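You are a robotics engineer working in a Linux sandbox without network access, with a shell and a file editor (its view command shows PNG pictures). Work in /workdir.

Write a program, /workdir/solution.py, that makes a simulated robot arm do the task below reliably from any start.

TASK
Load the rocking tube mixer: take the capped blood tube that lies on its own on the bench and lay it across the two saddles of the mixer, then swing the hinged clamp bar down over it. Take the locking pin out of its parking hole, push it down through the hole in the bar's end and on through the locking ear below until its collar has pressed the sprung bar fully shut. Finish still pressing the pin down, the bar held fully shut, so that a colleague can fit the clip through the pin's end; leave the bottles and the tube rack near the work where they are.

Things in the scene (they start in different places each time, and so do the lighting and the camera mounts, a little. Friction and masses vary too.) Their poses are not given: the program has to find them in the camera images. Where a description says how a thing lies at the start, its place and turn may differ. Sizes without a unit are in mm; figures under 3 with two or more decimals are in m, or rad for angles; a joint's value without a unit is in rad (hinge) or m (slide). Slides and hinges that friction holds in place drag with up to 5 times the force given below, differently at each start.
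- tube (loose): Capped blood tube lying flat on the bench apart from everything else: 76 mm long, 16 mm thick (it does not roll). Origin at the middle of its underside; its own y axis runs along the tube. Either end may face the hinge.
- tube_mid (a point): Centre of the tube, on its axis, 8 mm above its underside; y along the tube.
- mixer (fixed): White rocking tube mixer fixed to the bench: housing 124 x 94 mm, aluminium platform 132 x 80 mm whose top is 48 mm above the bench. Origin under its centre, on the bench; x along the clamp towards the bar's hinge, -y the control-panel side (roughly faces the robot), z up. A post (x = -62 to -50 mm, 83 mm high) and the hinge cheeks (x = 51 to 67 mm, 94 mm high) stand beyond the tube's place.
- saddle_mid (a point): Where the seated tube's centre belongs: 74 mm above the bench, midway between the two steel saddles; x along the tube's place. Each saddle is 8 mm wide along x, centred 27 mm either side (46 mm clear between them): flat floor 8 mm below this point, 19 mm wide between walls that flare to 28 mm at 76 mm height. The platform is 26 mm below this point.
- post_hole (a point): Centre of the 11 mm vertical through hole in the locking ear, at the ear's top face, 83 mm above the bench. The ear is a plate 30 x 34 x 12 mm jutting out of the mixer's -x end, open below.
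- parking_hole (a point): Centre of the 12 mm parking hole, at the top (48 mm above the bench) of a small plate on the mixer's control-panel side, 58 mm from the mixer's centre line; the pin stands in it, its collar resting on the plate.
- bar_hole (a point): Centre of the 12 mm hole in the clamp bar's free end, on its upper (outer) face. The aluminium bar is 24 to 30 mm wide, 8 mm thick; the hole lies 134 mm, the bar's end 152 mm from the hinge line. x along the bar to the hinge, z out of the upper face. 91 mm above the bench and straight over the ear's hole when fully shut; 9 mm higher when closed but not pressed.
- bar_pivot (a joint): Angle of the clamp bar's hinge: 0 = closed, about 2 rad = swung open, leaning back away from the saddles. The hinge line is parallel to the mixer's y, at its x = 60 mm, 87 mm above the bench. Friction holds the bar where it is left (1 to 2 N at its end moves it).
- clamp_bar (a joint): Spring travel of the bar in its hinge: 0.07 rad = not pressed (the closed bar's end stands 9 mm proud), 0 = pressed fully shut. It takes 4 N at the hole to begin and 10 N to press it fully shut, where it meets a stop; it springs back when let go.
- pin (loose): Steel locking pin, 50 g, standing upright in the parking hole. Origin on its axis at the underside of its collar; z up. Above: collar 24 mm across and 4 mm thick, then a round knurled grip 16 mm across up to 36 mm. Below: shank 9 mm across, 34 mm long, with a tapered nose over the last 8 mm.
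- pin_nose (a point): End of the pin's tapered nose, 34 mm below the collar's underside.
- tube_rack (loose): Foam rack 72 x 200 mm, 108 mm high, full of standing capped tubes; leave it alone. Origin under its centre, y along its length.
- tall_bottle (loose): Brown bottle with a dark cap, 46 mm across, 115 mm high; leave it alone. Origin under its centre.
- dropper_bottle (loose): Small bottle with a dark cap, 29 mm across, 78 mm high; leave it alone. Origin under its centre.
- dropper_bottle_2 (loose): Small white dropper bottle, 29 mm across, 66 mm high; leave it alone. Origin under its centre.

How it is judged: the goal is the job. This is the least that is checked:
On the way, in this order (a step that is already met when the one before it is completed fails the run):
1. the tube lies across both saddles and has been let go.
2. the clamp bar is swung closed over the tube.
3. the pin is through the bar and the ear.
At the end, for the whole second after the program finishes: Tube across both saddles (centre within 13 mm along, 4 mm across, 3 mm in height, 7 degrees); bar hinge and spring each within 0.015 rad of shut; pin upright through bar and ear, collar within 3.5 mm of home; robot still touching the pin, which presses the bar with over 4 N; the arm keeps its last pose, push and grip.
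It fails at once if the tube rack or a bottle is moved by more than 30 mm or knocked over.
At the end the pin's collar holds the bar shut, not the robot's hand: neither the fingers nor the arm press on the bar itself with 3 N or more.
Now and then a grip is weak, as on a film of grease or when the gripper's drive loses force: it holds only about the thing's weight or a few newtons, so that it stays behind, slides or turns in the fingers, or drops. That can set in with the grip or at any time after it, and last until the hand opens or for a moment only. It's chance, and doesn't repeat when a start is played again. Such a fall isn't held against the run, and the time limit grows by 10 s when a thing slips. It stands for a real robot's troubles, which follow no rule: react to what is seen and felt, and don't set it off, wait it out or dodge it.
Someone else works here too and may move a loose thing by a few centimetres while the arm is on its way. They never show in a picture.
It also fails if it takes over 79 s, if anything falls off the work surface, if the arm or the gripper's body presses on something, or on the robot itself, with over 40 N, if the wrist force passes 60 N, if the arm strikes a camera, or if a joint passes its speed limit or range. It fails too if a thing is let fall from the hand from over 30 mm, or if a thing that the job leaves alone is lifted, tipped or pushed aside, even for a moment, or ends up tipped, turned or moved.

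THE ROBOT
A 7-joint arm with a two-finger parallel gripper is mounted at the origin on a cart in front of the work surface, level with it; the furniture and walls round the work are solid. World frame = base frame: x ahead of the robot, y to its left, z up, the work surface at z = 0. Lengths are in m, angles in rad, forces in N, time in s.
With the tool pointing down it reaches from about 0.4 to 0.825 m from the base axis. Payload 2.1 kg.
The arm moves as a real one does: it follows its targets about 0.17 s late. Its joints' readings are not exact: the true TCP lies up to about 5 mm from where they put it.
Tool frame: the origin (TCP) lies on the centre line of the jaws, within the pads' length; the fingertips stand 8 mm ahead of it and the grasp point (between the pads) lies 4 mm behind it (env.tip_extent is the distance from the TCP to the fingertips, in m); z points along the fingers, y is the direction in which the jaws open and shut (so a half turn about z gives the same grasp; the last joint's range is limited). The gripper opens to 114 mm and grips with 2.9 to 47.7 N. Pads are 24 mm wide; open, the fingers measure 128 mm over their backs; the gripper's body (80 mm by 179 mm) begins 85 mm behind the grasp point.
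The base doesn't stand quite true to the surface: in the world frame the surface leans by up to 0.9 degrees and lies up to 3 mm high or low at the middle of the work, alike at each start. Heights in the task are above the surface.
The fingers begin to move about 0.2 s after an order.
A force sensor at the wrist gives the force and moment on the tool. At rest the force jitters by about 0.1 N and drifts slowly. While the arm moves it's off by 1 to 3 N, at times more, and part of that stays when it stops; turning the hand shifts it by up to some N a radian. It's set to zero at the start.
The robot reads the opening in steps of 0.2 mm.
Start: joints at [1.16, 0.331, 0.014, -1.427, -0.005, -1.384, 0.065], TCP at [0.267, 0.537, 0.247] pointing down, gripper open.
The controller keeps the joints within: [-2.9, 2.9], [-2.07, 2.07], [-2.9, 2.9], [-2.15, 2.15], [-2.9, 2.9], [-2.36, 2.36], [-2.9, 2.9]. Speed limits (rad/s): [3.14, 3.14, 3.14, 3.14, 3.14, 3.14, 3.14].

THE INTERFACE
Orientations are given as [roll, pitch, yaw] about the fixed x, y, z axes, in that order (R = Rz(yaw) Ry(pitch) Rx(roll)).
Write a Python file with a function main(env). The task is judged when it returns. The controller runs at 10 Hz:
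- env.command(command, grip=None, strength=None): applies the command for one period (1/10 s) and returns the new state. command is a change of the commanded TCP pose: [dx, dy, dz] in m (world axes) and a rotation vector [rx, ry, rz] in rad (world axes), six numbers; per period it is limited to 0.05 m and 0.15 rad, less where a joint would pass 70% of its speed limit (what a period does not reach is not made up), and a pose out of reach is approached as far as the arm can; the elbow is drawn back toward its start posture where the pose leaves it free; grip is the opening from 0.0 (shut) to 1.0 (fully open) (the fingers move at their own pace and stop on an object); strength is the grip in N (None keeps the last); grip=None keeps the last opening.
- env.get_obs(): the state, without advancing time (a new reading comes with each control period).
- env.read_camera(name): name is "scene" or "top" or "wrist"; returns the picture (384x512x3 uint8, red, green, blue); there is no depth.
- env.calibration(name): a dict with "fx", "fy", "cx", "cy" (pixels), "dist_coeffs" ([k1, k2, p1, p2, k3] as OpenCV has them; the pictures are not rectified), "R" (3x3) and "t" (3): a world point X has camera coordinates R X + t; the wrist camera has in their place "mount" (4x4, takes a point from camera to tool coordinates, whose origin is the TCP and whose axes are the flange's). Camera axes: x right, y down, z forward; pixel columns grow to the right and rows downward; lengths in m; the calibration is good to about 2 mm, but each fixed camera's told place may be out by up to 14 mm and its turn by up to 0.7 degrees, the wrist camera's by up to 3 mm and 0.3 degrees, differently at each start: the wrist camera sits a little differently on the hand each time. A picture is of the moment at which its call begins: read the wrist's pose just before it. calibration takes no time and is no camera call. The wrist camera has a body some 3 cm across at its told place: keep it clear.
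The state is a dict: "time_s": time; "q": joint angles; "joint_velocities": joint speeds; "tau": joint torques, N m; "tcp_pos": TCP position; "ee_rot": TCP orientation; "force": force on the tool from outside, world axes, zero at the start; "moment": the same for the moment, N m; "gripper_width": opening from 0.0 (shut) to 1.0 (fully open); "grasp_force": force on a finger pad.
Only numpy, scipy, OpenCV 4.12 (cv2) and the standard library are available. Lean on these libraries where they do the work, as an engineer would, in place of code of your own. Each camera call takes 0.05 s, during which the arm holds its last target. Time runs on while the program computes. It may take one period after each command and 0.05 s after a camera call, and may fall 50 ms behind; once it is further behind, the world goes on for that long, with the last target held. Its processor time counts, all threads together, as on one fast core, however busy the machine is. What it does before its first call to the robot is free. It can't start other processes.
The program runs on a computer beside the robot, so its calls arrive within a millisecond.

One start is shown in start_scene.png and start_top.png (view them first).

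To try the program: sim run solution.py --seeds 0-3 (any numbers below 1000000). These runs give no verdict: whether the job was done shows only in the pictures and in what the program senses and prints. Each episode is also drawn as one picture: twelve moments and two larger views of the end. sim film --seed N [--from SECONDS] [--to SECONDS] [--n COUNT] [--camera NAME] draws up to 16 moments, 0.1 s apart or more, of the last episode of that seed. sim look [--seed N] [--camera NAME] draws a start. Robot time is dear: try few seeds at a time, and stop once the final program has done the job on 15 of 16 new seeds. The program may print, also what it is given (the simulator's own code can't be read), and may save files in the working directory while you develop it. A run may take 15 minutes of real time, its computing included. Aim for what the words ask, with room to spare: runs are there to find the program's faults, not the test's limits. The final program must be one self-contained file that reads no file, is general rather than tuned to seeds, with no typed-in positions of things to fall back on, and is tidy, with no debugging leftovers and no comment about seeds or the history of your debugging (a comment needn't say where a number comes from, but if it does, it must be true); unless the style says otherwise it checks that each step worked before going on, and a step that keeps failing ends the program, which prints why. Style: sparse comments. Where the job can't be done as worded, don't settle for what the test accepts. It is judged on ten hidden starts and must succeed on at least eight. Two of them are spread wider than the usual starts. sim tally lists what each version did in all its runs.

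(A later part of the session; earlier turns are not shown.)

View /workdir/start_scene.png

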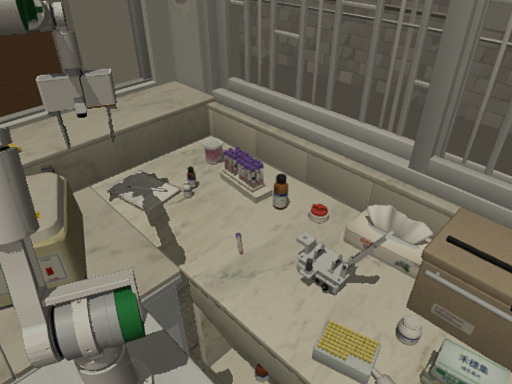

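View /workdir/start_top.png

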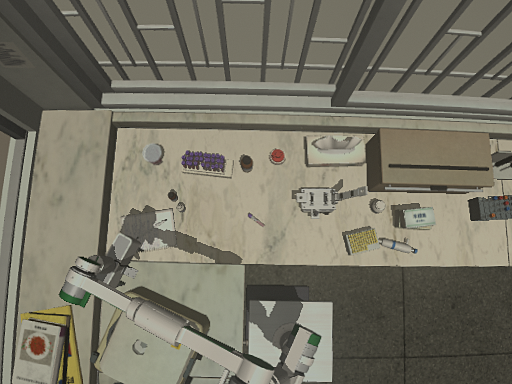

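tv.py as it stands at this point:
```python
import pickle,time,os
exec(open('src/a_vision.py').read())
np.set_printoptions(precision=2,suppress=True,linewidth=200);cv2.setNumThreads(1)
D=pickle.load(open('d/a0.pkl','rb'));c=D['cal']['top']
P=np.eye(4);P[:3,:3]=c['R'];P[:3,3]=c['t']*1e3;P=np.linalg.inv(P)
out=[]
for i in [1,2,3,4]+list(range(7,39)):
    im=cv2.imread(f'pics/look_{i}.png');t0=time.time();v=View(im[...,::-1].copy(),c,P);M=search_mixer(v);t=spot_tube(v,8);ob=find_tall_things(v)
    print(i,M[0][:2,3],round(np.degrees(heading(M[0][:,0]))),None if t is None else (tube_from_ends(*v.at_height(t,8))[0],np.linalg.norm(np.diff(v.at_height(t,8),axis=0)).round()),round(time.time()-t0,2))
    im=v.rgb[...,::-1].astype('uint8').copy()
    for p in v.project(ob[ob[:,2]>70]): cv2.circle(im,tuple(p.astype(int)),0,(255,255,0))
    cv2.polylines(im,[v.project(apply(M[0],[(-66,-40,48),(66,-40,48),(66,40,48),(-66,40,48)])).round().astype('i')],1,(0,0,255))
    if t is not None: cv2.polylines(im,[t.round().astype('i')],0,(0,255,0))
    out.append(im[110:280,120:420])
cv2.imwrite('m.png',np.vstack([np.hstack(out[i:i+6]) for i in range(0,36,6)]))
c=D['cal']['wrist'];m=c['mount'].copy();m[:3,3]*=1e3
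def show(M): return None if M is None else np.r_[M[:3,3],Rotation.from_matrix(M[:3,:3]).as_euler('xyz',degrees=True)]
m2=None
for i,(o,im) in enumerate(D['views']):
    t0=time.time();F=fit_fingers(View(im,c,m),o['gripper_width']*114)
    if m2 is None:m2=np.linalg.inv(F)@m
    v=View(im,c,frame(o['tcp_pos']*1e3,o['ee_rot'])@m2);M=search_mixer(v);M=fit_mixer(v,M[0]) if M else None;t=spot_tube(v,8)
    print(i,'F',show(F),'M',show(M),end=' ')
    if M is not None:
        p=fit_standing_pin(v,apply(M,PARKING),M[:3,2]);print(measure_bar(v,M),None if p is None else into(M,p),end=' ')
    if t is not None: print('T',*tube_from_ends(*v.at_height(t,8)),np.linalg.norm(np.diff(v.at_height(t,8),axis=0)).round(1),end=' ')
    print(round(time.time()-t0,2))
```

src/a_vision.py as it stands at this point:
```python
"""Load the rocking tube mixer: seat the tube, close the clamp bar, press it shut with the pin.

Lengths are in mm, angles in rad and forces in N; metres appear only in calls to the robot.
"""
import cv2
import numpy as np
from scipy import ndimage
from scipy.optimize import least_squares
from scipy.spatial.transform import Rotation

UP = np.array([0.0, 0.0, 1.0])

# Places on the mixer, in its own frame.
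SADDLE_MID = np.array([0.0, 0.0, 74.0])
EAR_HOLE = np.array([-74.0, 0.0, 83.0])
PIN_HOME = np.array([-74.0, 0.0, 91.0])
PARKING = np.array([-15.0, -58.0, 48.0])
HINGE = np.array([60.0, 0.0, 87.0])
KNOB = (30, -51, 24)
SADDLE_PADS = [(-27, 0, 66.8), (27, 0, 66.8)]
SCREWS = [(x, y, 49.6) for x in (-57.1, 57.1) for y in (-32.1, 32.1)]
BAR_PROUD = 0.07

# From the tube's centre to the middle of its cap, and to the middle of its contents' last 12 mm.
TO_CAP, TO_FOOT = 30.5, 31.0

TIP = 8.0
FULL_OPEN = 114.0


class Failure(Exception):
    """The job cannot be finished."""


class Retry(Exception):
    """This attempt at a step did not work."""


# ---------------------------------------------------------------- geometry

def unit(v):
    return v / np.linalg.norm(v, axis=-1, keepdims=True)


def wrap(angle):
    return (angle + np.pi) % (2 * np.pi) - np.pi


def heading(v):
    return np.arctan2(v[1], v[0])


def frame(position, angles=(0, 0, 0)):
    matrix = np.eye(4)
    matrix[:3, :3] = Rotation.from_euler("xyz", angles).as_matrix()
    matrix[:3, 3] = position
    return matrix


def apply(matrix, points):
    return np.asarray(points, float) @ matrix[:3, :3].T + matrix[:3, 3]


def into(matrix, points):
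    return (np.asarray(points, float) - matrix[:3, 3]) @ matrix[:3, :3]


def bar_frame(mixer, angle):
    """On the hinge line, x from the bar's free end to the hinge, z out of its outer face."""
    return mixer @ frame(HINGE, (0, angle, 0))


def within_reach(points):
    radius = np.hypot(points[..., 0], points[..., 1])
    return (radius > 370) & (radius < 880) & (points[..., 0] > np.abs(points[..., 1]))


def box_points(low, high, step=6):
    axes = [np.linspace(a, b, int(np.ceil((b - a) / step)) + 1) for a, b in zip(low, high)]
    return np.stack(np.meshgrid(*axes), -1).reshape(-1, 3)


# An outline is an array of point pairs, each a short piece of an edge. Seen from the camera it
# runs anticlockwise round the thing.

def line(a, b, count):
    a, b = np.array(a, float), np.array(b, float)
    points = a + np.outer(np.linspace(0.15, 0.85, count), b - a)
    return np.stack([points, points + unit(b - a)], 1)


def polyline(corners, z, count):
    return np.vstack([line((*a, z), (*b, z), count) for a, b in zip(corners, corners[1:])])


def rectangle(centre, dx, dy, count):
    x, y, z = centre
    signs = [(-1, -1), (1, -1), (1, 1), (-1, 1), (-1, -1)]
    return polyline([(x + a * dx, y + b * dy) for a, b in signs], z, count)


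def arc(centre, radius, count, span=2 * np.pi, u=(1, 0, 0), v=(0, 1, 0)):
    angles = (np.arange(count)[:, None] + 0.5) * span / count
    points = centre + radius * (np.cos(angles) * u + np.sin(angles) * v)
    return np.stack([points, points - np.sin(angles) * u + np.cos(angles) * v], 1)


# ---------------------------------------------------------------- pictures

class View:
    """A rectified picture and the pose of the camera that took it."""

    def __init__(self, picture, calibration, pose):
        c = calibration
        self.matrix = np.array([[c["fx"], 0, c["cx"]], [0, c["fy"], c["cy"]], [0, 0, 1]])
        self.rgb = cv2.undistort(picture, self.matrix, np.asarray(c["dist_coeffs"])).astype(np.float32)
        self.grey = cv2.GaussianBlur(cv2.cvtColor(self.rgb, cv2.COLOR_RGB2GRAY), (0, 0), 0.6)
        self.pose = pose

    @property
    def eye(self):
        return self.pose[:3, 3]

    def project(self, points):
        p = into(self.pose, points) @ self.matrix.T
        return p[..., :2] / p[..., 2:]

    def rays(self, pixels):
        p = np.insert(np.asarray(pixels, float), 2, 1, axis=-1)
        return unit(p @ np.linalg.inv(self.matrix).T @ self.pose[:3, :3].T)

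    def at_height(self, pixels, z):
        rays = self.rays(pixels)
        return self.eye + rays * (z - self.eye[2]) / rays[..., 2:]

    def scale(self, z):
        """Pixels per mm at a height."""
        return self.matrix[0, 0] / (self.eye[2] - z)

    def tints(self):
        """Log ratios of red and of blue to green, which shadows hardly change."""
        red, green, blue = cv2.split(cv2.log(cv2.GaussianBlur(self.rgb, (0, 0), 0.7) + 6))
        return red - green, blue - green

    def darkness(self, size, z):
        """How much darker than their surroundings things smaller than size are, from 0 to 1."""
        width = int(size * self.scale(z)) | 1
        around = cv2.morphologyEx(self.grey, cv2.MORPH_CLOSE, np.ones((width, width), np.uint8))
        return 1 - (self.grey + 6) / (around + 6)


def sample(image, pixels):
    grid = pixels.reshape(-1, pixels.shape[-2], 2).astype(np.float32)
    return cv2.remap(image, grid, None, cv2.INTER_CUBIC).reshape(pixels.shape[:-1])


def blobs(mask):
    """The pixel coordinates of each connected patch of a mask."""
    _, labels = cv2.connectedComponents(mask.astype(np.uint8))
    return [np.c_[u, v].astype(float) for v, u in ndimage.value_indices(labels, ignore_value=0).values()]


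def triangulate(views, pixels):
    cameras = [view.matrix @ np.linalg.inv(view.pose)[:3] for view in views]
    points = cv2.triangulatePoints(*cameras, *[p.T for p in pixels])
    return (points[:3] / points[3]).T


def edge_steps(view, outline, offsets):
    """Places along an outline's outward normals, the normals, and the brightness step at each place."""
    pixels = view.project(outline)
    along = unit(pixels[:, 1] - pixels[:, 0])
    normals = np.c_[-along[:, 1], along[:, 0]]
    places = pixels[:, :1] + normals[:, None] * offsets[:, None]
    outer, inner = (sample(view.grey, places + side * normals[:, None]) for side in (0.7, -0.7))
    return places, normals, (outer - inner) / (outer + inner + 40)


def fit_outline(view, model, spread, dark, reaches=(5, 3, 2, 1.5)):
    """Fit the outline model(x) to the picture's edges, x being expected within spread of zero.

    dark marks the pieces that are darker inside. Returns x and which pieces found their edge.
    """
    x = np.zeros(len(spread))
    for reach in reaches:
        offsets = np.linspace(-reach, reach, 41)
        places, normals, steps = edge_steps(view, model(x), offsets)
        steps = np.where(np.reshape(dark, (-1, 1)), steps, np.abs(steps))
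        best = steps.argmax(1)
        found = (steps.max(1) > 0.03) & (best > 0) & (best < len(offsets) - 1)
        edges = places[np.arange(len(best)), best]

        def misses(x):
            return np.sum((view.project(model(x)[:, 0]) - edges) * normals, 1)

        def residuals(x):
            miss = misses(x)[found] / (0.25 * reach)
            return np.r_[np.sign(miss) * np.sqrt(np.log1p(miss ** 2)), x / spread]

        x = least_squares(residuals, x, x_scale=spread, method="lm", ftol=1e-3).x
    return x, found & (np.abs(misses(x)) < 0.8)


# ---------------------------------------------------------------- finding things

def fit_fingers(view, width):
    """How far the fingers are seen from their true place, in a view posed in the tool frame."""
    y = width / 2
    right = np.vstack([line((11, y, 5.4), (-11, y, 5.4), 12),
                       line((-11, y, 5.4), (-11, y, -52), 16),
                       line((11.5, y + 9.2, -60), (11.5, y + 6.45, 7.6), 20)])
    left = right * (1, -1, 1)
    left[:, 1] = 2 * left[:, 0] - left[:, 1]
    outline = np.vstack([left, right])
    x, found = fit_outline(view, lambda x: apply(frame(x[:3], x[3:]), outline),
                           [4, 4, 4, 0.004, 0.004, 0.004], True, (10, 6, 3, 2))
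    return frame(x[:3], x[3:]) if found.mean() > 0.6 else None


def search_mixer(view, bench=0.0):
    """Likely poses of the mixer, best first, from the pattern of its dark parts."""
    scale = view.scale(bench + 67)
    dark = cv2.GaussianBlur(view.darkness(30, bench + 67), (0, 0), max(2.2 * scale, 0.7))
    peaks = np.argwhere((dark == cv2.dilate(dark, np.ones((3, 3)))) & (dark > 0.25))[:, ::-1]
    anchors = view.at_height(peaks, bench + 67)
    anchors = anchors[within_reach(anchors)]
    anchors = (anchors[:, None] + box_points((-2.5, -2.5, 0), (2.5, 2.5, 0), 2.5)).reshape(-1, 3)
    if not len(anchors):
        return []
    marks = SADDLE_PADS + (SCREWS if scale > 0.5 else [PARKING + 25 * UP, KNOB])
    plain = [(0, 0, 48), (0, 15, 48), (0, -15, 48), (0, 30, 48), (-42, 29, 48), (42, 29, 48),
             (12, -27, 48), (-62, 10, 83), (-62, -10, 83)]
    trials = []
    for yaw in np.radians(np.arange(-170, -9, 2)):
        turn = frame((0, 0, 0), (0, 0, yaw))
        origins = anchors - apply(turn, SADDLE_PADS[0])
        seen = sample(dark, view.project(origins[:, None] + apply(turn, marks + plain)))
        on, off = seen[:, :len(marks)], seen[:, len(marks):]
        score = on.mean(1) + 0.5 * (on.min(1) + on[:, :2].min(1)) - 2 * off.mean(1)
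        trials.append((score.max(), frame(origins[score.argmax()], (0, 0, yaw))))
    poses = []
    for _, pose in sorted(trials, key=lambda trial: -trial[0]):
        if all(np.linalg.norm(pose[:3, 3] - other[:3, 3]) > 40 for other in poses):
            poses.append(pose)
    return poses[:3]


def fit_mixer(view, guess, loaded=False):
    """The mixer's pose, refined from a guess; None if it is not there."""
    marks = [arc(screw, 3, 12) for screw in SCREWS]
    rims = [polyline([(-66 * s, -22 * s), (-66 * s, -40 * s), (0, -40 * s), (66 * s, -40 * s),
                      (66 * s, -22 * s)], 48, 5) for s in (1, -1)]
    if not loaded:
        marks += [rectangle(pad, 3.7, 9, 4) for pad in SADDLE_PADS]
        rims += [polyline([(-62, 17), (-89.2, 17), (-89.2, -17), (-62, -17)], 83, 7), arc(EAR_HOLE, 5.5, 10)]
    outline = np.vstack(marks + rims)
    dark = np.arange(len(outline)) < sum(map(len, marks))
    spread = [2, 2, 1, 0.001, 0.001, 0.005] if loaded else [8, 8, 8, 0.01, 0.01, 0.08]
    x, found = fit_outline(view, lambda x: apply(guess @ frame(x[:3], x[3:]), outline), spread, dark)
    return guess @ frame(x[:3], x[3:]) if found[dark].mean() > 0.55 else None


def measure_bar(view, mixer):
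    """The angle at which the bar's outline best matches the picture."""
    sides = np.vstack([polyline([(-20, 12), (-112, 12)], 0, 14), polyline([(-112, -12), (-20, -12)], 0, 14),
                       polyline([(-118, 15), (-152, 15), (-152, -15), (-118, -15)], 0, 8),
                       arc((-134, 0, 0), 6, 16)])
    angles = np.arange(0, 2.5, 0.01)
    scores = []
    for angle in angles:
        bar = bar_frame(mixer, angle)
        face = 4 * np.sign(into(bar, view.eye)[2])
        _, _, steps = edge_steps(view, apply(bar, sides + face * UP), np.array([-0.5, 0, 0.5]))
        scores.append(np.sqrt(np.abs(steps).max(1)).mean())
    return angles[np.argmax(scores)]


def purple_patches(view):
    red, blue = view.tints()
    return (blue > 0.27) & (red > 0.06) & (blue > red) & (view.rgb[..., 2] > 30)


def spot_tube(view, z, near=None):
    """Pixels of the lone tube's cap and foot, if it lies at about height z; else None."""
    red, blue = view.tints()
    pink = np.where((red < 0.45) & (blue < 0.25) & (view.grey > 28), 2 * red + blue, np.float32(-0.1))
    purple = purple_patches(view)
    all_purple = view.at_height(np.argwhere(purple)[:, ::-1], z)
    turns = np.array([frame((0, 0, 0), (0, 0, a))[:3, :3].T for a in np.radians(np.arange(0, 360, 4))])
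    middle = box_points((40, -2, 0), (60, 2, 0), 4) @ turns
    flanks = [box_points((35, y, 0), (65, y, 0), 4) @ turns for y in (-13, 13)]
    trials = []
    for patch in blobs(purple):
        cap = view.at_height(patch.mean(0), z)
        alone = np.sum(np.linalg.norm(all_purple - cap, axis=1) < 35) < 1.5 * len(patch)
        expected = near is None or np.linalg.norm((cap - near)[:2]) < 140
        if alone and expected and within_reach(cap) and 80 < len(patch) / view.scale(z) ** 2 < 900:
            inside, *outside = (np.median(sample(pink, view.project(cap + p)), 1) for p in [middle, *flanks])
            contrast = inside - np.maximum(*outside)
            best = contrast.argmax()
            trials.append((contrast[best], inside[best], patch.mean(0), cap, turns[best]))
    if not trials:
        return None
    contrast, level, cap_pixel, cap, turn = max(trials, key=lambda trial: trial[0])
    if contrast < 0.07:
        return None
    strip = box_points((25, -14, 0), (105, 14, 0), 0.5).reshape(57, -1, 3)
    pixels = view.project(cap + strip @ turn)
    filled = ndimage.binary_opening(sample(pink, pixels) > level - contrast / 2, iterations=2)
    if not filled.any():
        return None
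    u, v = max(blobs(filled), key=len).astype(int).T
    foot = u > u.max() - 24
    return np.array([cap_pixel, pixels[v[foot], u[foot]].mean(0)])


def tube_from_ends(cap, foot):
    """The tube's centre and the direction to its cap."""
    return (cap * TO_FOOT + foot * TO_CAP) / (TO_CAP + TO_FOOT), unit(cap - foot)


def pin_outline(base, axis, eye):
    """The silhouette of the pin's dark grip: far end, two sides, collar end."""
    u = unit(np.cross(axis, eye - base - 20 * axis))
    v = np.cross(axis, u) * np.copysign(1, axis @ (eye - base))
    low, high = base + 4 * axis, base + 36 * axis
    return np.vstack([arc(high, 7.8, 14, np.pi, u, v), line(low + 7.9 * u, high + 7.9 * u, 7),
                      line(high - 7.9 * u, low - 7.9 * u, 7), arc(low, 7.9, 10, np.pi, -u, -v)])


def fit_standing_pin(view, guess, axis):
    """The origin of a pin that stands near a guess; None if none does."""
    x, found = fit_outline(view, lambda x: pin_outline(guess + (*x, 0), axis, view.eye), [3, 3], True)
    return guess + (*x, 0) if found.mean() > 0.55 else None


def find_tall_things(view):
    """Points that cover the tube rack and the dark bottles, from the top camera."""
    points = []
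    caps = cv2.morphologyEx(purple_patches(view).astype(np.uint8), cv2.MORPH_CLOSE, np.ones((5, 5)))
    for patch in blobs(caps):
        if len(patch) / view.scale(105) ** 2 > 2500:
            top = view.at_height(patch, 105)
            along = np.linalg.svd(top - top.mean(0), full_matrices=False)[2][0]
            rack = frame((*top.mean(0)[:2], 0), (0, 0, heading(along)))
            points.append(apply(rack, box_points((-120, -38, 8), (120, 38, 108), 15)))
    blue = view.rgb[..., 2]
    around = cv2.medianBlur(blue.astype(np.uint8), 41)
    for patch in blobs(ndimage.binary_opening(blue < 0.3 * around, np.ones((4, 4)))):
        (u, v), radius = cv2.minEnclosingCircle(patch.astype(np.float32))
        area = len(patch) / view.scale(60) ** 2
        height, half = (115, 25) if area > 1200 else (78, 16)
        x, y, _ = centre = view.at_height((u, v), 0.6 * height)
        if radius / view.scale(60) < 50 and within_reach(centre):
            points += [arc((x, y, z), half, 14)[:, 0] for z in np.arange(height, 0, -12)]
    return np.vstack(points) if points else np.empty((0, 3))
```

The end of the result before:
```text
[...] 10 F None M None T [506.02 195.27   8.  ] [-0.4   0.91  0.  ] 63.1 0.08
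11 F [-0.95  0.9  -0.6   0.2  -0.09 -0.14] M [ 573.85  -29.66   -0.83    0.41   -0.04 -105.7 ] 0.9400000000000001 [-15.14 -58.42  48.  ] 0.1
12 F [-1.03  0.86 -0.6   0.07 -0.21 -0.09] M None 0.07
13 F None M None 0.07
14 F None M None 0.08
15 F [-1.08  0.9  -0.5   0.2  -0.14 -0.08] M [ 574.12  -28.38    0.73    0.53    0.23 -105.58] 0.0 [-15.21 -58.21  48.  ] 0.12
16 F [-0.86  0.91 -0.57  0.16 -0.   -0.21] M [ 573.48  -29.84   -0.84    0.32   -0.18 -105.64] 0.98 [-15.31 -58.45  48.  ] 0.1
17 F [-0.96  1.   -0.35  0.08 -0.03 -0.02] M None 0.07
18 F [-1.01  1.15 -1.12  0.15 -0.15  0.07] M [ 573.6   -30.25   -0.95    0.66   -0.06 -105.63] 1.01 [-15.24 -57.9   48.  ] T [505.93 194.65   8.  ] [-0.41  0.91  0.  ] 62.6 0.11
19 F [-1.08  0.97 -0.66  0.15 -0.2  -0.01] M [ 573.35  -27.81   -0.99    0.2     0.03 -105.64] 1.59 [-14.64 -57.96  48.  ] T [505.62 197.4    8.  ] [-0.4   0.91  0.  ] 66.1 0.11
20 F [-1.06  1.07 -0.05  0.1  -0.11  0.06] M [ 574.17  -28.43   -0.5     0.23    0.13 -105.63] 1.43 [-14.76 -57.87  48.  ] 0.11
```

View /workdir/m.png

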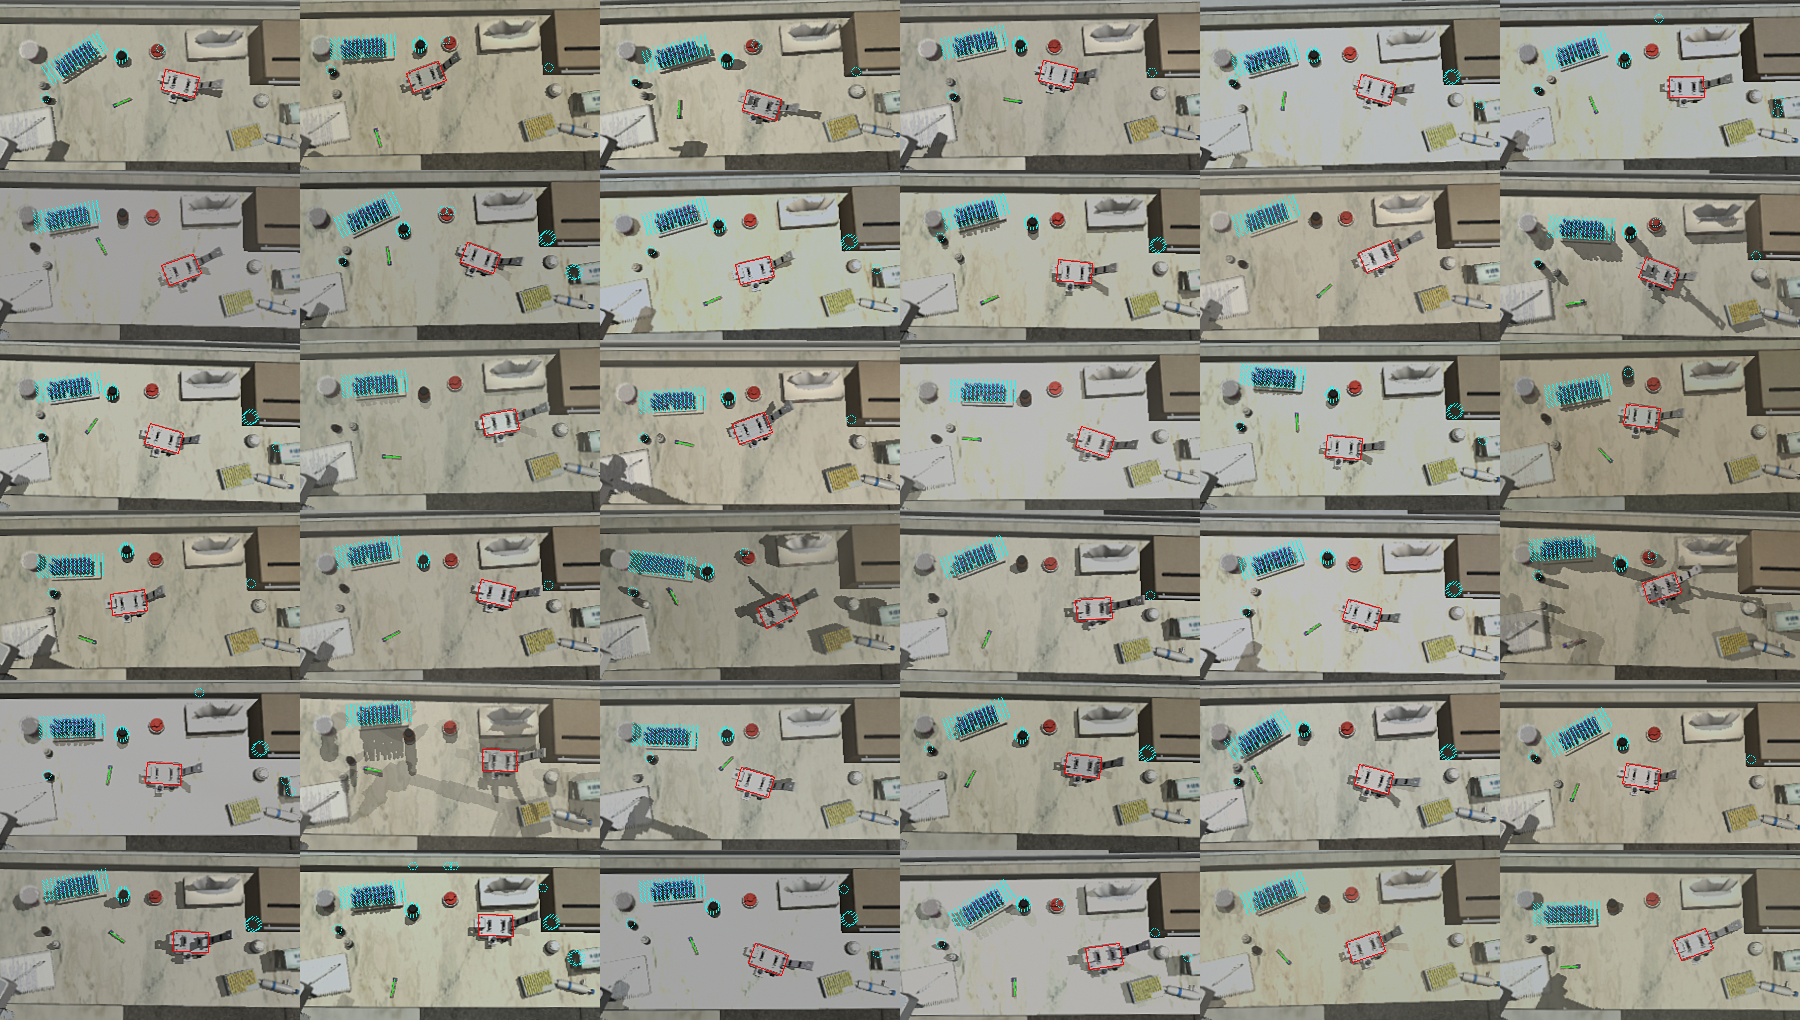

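```bash
cd /workdir; python3 - <<'E'
import pickle,cv2,numpy as np
from scipy.optimize import least_squares
from scipy.spatial.transform import Rotation as R
D=pickle.load(open('d/a0.pkl','rb'));L=D['log']
p=np.array([o['tcp_pos'] for o in L]);z=R.from_euler('xyz',[o['ee_rot'] for o in L]).as_matrix()[:,:,2];q=np.array([o['q'] for o in L])
f=lambda x:np.linalg.norm(p-x[0]*z-[0,0,x[1]],axis=1)-np.sqrt(x[2]**2+x[3]**2+2*x[2]*x[3]*np.cos(q[:,3]))
r=least_squares(f,[.3,.3,.4,.45]);x=r.x;print(x,abs(r.fun).max(),np.sqrt(x[2]**2+x[3]**2+2*x[2]*x[3]*np.cos([2.15,.5])))
for i in [1,9,13,16,18,26,28]:
    im=cv2.imread(f'pics/look_{i}.png');print(i,np.percentile(im,[.02,.1,1,99.5]))
im=cv2.imread('pics/look_26.png');print(im[250:260,184:191,::-1].reshape(10,-1))
E
```

```text
[0.27270078 0.18792541 0.32894001 0.54687606] 0.01330632620525074 [0.4586363  0.85030029]
1 [  0.   8.  33. 197.]
9 [  0.   6.  34. 166.]
13 [  2.  11.  42. 207.]
16 [  8.  17.  41. 202.]
18 [ 14.  26.  44. 193.]
26 [  0.   2.  27. 183.]
28 [ 31.  36.  50. 203.]
[[152 146 125 154 146 125 154 146 124 154 146 124 157 150 129 149 142 124
  148 143 124]
 [148 142 122 153 145 124 153 145 124 153 145 123 155 148 127 145 137 119
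  149 143 126]
 [149 142 123 150 143 122 150 142 120 152 146 123 154 147 126 142 137 119
  147 140 124]
 [148 141 121 149 143 122 148 141 120 152 145 122 153 145 125 147 140 123
  152 146 129]
 [149 142 121 150 143 122 147 141 120 151 144 121 150 144 123 153 147 128
  159 153 134]
 [150 142 122 151 144 124 148 141 120 149 142 120 154 147 126 155 148 130
  162 155 137]
 [149 142 123 149 143 122 148 140 120 148 142 119 153 146 126 154 146 128
  156 150 132]
 [150 144 123 147 140 120 148 141 119 148 141 120 153 146 126 155 149 128
  122 118 103]
 [152 145 124 145 138 118 149 141 121 147 141 120 154 147 126 159 153 133
  125 119 103]
 [154 147 125 147 140 119 149 141 123 148 141 120 158 149 128 154 147 128
  127 121 105]]
```

```bash
cd /workdir; python3 - <<'E'
import pickle,cv2,numpy as np
from scipy.spatial.transform import Rotation as R
np.set_printoptions(precision=4,suppress=True,linewidth=200)
D=pickle.load(open('d/a0.pkl','rb'));L=D['log']
p=np.array([o['tcp_pos'] for o in L]);E=R.from_euler('xyz',[o['ee_rot'] for o in L]);q=np.array([o['q'] for o in L])
r=R.identity(len(q));A=[]
for i,(a,s) in enumerate(zip('zyzyzyz',[1,1,1,-1,1,-1,1])):
    r=r*R.from_euler(a,s*q[:,i]);A.append(r.as_matrix())
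print((r.inv()*E).as_euler('xyz')[::60])
B=np.concatenate([A[0][:,:,[0,2]],A[2][:,:,[0,2]],A[3][:,:,[0,2]],A[4][:,:,[0]],A[5][:,:,[0,2]]],2).reshape(-1,9)
x=np.linalg.lstsq(B,p.ravel())[0];print(x,abs(B@x-p.ravel()).max())
E
```

```text
[[ 0.      0.      3.1416]
 [ 0.      0.     -3.1416]
 [-0.     -0.      3.1416]
 [ 0.      0.      3.1416]
 [ 0.      0.      3.1416]
 [ 0.      0.      3.1416]
 [ 0.      0.      3.1416]]
[-0.1043  0.2488  0.0515  0.4447 -0.0594  0.4841  0.055  -0.0274  0.3111] 0.04351687253861379
```

```bash
cd /workdir; python3 - <<'E'
import pickle,cv2,numpy as np
from scipy.spatial.transform import Rotation as R
np.set_printoptions(precision=4,suppress=True,linewidth=200)
D=pickle.load(open('d/a0.pkl','rb'));L=D['log']
p=np.array([o['tcp_pos'] for o in L]);E=R.from_euler('xyz',[o['ee_rot'] for o in L]);q=np.array([o['q'] for o in L])
r=R.identity(len(q));A=[]
for i,(a,s) in enumerate(zip('zyzyzyz',[1,1,1,-1,1,-1,1])):
    r=r*R.from_euler(a,s*q[:,i]);A.append(r.as_matrix())
B=np.concatenate([A[0],A[1][:,:,[0]],A[2],A[3][:,:,[0]],A[4],A[5][:,:,[0]],A[6]],2).reshape(-1,15)
x=np.linalg.lstsq(B,p.ravel())[0];print(x,abs(B@x-p.ravel()).max())
E
```

View /workdir/pics/film_2_0.png

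```text
[-0.      0.0664  0.2136 -0.      0.     -0.0673  0.475   0.     -0.     -0.0361  0.4515  0.     -0.      0.      0.3322] 1.569057384021022e-15
```

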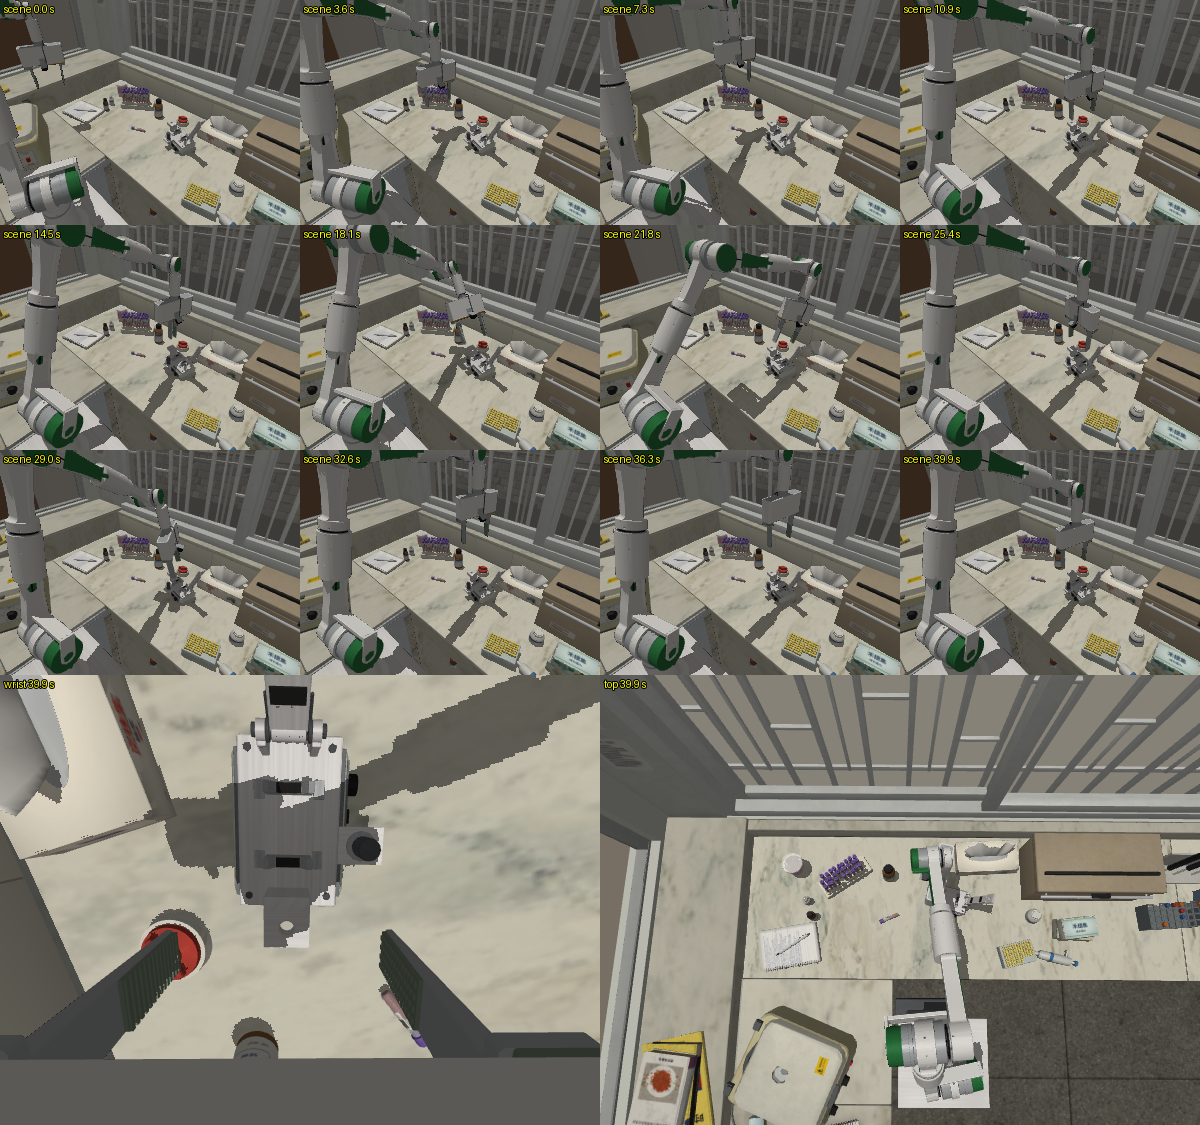

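```bash
cd /workdir; python3 - <<'E'
import re
s=open('src/a_vision.py').read()
a=s.index('def measure_bar');b=s.index('def purple_patches')
s=s[:a]+s[b:]
s=s.replace('''    for patch in blobs(ndimage.binary_opening(blue < 0.3 * around, np.ones((4, 4)))):''','''    black = cv2.erode(cv2.blur(blue, (2, 2)), np.ones((91, 91), np.uint8))
    for patch in blobs(ndimage.binary_opening(blue - black < 0.27 * (around - black), np.ones((4, 4)))):''')
open('src/a_vision.py','w').write(s)
E
cat > src/b_arm.py <<'E'


# ---------------------------------------------------------------- the arm
# A hand pose is [x, y, z, yaw, lean]. Yaw is the heading of the camera's side of the hand, and
# a positive lean tips the hand's body towards that side.

def hand_frame(pose):
    return frame(pose[:3], (np.pi, pose[4], pose[3]))


def hand_pose(position, yaw, lean=0.0):
    """A pose whose yaw is unwrapped about the middle of the last joint's range."""
    return np.r_[position, heading(position) + wrap(yaw - heading(position)), lean]


def shifted(pose, offset):
    return pose + np.r_[offset, 0, 0]


def reachable(pose):
    """Whether the joints allow a pose with the elbow up."""
    upper, fore = 475.0, 451.5
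    hand = hand_frame(pose)
    wrist = apply(hand, (0, 0, -332)) - 214 * UP
    span = np.linalg.norm(wrist)
    if not 450 < span < 880:
        return False
    slope = np.arccos(wrist[2] / span) + np.arccos((span ** 2 + fore ** 2 - upper ** 2) / (2 * span * fore))
    forearm = Rotation.from_euler("ZY", [heading(wrist), slope])
    q5, q6, q7 = (forearm.inv() * Rotation.from_matrix(hand[:3, :3] * (-1, -1, 1))).as_euler("ZYZ")
    return abs(q5) < 2 and 0.35 < q6 < 2.25 and abs(q7) < 2.65


def clearance(pose, opening, points):
    """The least distance from the fingers, the hand's body and the camera to the points."""
    boxes = np.array([[(0, side * (opening / 2 + 4), -38), (12, 4, 46)] for side in (1, -1)]
                     + [[(0, 0, -130), (40, 90, 46)], [(0, 0, -250), (45, 45, 80)],
                        [(65, 12, -171), (27, 20, 20)]])
    local = into(hand_frame(pose), points)
    return min(np.linalg.norm(np.maximum(np.abs(local - c) - half, 0), axis=1).min() for c, half in boxes)


class Arm:
    def __init__(self, env):
        self.env = env
        self.lens = env.calibration("wrist")
        self.mount = np.array(self.lens["mount"], float)
        self.mount[:3, 3] *= 1000
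        self.opening, self.strength = FULL_OPEN, 30.0
        self.holding = False
        for _ in range(5):
            self.state = env.command(np.zeros(6))
        roll, pitch, yaw = self.state["ee_rot"]
        self.target = hand_pose(self.position, yaw)

    @property
    def position(self):
        return 1000 * np.array(self.state["tcp_pos"])

    @property
    def hand(self):
        return frame(self.position, self.state["ee_rot"])

    @property
    def force(self):
        return np.array(self.state["force"])

    @property
    def width(self):
        return self.state["gripper_width"] * FULL_OPEN

    def look(self, in_tool_frame=False):
        self.state = self.env.get_obs()
        pose = self.mount if in_tool_frame else self.hand @ self.mount
        return View(self.env.read_camera("wrist"), self.lens, pose)

    def look_from(self, name):
        c = self.env.calibration(name)
        to_camera = np.eye(4)
        to_camera[:3] = np.c_[c["R"], 1000 * np.asarray(c["t"])]
        return View(self.env.read_camera(name), c, np.linalg.inv(to_camera))

    def step(self, pose):
        turn = Rotation.from_matrix(hand_frame(pose)[:3, :3] @ hand_frame(self.target)[:3, :3].T)
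        command = np.r_[(pose - self.target)[:3] / 1000, turn.as_rotvec()]
        self.state = self.env.command(command, grip=self.opening / FULL_OPEN, strength=self.strength)
        self.target = pose
        if self.holding and self.width < 7:
            self.holding = False
            raise Retry("it slipped out of the fingers")

    def wait(self, periods):
        for _ in range(periods):
            self.step(self.target)

    def move(self, *poses, speed=330):
        """Move smoothly through the poses; back off if the hand runs into something."""
        path = np.array([self.target, *poses])
        legs = np.diff(path, axis=0)
        times = np.maximum(np.linalg.norm(legs[:, :3], axis=1) / speed, np.linalg.norm(legs[:, 3:], axis=1) / 1.25)
        times = np.r_[0, np.cumsum(times + 1e-3)]
        ticks = np.linspace(0, times[-1], int(np.ceil(10 * times[-1])) + 1)
        samples = np.column_stack([np.interp(ticks, times, column) for column in path.T])
        samples = ndimage.uniform_filter1d(np.pad(samples, ((1, 1), (0, 0)), "edge"), 3, axis=0)
        for i in range(1, len(samples)):
            self.step(samples[i])
            if i > 3 and np.linalg.norm(self.force) > 24:
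                self.step(samples[i - 1])
                self.step(samples[i - 2])
                self.step(samples[i - 3])
                raise Retry("the hand met something on its way")

    def settle(self, tolerance=0.5):
        """Come to rest and take out what the arm lacks of its target."""
        self.wait(4)
        for _ in range(4):
            error = self.target[:3] - self.position
            turn = Rotation.from_matrix(hand_frame(self.target)[:3, :3] @ self.hand[:3, :3].T).as_rotvec()
            if np.linalg.norm(error) < tolerance and np.linalg.norm(turn) < 0.01:
                return
            self.state = self.env.command(0.5 * np.r_[error / 1000, turn])
            self.wait(1)

    def probe(self, direction, distance, limit, speed=15, rest=None):
        """Advance until the force against the hand passes a limit; say whether it did."""
        rest = self.force if rest is None else rest
        start, count = self.target, int(np.ceil(10 * distance / speed))
        for i in range(1, count + 3):
            self.step(shifted(start, direction * distance * min(i / count, 1)))
            if (rest - self.force) @ direction > limit:
                return True
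        return False

    def ease_off(self, gap):
        """Drop the push that a downward probe has built up."""
        self.step(shifted(self.target, (self.position[2] - self.target[2] + gap) * UP))

    def grip(self, strength):
        self.opening, self.strength = 0.0, strength
        self.wait(4)
        for _ in range(8):
            before = self.width
            self.wait(1)
            if abs(self.width - before) < 0.3:
                break
        if self.width < 7:
            raise Retry("the fingers closed on nothing")
        self.holding = True

    def release(self, opening):
        self.holding, self.opening = False, opening
        self.wait(4)
E
cat > src/c_job.py <<'E'


# ---------------------------------------------------------------- the job

class Job:
    def __init__(self, env):
        self.arm = Arm(env)

    def over(self, point, lean=0.0):
        """The hand at a point of the mixer, its camera on the side of the ear."""
        return hand_pose(apply(self.mixer, point), heading(-self.mixer[:3, 0]), lean)

    def run(self):
        arm = self.arm
        top = arm.look_from("top")
        self.mixer = search_mixer(top)[0]
        tube, axis = tube_from_ends(*top.at_height(spot_tube(top, 8), 8))
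        arm.move(self.over((-25, 0, 270)))
        arm.wait(3)
        F = fit_fingers(arm.look(True), arm.width)
        arm.mount = np.linalg.inv(F) @ arm.mount
        view = arm.look()
        self.mixer = fit_mixer(view, search_mixer(view)[0])
        arm.move(self.over((-8, 0, 125)))
        arm.settle(1.5)
        F = fit_fingers(arm.look(True), arm.width); print('F', F[:3,3])
        view = arm.look()
        self.mixer = fit_mixer(view, self.mixer)
        print('mixer', self.mixer[:3, 3], self.mixer[:3, 2])
        def grasp(tube, axis):
            return min((hand_pose(tube, heading(s * axis)) for s in (1, -1)), key=lambda p: abs(p[3] - 1.2))
        arm.opening = 34
        arm.move(self.over((-60, 0, 150)), shifted(grasp(tube, axis), 140 * UP))
        arm.wait(3)
        view = arm.look()
        z = self.mixer[2, 3] + 8
        tube, axis = tube_from_ends(*view.at_height(spot_tube(view, z, tube), z))
        arm.move(shifted(grasp(tube, axis), 35 * UP))
        arm.settle(1.5)
        view = arm.look()
        e = view.at_height(spot_tube(view, z, tube), z); print('len', np.linalg.norm(e[0] - e[1]))
        tube, axis = tube_from_ends(*e)
        arm.move(shifted(grasp(tube, axis), 9 * UP), speed=120)
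        arm.wait(2)
        print('bench', arm.probe(-UP, 16, 4, 10), arm.position)
        arm.ease_off(2.5)
        arm.grip(25)
        print('tube grip', arm.width, arm.state['grasp_force'])
        arm.move(shifted(arm.target, 140 * UP), self.over((-60, 0, 150)), self.over((0, 0, 120)), self.over((0, 0, 95)))
        arm.settle()
        v = arm.look(); z = arm.position[2] - 2.5
        e = into(arm.hand, v.at_height(spot_tube(v, z, arm.position), z)); print('in hand', e)
        arm.move(self.over((0, 0, 83)), speed=60)
        print('seat', arm.probe(-UP, 12, 3), into(self.mixer, arm.position))
        arm.ease_off(0.3)
        arm.release(34)
        arm.move(self.over((0, 0, 110)), self.over((-8, 0, 125)))
        arm.opening = FULL_OPEN
        arm.wait(6)
        v = arm.look(); z = self.mixer[2, 3] + 74
        print('seated', into(self.mixer, v.at_height(spot_tube(v, z, arm.position), z)))
        arm.opening = 0
        arm.move(self.over((-8, 0, 275)), self.over((190, 0, 275)), self.over((190, 0, 200)))
        def pusher(a):
            return self.over(apply(bar_frame(np.eye(4), a), (-115, 0, 4)) + (12, 0, TIP))
        arm.move(*[pusher(a) for a in np.linspace(1.9, 0.16, 18)], speed=110)
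        arm.wait(2)
        print('bar', arm.probe(-UP, 24, 16, 15, np.zeros(3)), into(self.mixer, arm.position))
        arm.move(shifted(arm.target, 25 * UP), self.over((-8, 0, 125)))
        arm.opening = FULL_OPEN
        arm.wait(9)
        view = arm.look()
        m = fit_mixer(view, self.mixer, True); print('refit', into(self.mixer, m[:3, 3]))
        pin = fit_standing_pin(view, apply(self.mixer, PARKING), self.mixer[:3, 2])
        pin = into(self.mixer, pin); print('pin', pin)
        arm.opening = 30
        arm.move(self.over(pin + 77 * UP))
        arm.settle()
        arm.look()
        arm.move(self.over(pin + 19 * UP), speed=150)
        arm.opening = 18.5
        arm.settle()
        print('collar', arm.probe(-UP, 12, 3), into(self.mixer, arm.position))
        arm.ease_off(0.2)
        arm.grip(45)
        print('pin grip', arm.width, arm.state['grasp_force'], into(self.mixer, arm.position))
        arm.look()
        arm.move(shifted(arm.target, 20 * UP), speed=100)
        arm.look()
        arm.move(shifted(arm.target, 90 * UP), self.over(PIN_HOME + 79 * UP), self.over(PIN_HOME + 63 * UP), speed=180)
        arm.settle()
        arm.look()
        print('insert', arm.probe(-UP, 56, 18, 15), into(self.mixer, arm.position))
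        arm.wait(12)
        arm.look()


def main(env):
    Job(env).run()
E
cat > src/z_dev.py <<'E'


import pickle, hashlib, traceback, builtins
_main = main
class _Rec:
    def __init__(s, env): s.e=env; s.log=[]; s.pics=[]; s.tip_extent=env.tip_extent; s.cmd=np.zeros(3)
    def calibration(s,n): return s.e.calibration(n)
    def get_obs(s): return s.e.get_obs()
    def command(s,c,**k):
        o=s.e.command(c,**k); s.cmd=s.cmd+np.array(c[:3]); s.log.append(dict(o,cmd=s.cmd,**k)); return o
    def read_camera(s,n):
        o=s.e.get_obs(); im=s.e.read_camera(n); s.pics.append((n,o,im)); return im
def main(env):
    global print
    np.set_printoptions(precision=2,suppress=True,linewidth=200)
    r=_Rec(env); cal={n:env.calibration(n) for n in ['top','scene','wrist']}
    tag=hashlib.md5(cal['top']['t'].tobytes()).hexdigest()[:4]; builtins.print('tag',tag)
    print=lambda *a: builtins.print('%.1f'%env.get_obs()['time_s'],*[str(x).replace('\n','') for x in a])
    if 'hooks' in globals(): hooks()
    try: _main(r)
    except Exception: builtins.print(traceback.format_exc()[-700:])
    finally: pickle.dump(dict(cal=cal,log=r.log,pics=r.pics),open(f'd/r_{tag}.pkl','wb'))
E
cat > mk.sh <<'E'
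cat src/a_vision.py src/b_arm.py src/c_job.py > solution.py; cat solution.py src/z_dev.py "$@" > dev.py
E
sh mk.sh; sim run dev.py --seeds 0-1
```

```text
seed 0: ran (37.33 s, 0.08 s of it while the program computed)
  peaks (forces smoothed over 0.04 s; joint_speed as a share of its limit): {'wrist_N': 16.72, 'joint_speed': 0.24}
  printed:
    tag ff1d
    4.8 F [ 0.08 -0.06 -0.12]
    4.8 mixer [573.84 -28.43   0.26] [-0.01 -0.    1.  ]
    7.4 len 62.89473641015958
    9.2 bench True [507.42 191.86   8.86]
    9.8 tube grip 14.843896424167694 24.944357872009277
    12.6 in hand [[ 30.55  -0.61   2.51] [-40.43  -5.99   2.49]]
    14.0 seat True [ 0.07  0.18 74.94]
    15.5 seated [[-30.67  -0.5   73.92] [ 32.19  -0.08  74.09]]
    21.8 bar True [-44.71   1.06  99.23]
    23.2 refit [ 0.6  -0.07 -0.84]
    23.2 pin [-15.08 -58.01  48.  ]
    27.4 collar True [-15.16 -57.73  59.52]
    28.0 pin grip 15.075832305795315 60.584901720285416 [-15.13 -57.43  59.75]
    34.8 insert False [-74.04   0.73 102.75]
seed 1: ran (3.96 s, 0.11 s of it while the program computed)
  peaks (forces smoothed over 0.04 s; joint_speed as a share of its limit): {'wrist_N': 1.1, 'joint_speed': 0.38}
  printed:
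    tag 5f2e
    ck (most recent call last):
      File "/workdir/dev.py", line 613, in main
        try: _main(r)
             ~~~~~^^^
      File "/workdir/dev.py", line 593, in main
        Job(env).run()
        ~~~~~~~~~~~~^^
      File "/workdir/dev.py", line 518, in run
        arm.move(self.over((-8, 0, 125)))
                 ~~~~~~~~~^^^^^^^^^^^^^^
      File "/workdir/dev.py", line 505, in over
        return hand_pose(apply(self.mixer, point), heading(-self.mixer[:3, 0]), lean)
                         ~~~~~^^^^^^^^^^^^^^^^^^^
      File "/workdir/dev.py", line 61, in apply
        return np.asarray(points, float) @ matrix[:3, :3].T + matrix[:3, 3]
                                           ~~~~~~^^^^^^^^
    TypeError: 'NoneType' object is not subscriptable
seed 0 drawn, picture: /workdir/pics/film_4_0.png
seed 1 drawn, picture: /workdir/pics/film_4_1.png
2 run
```

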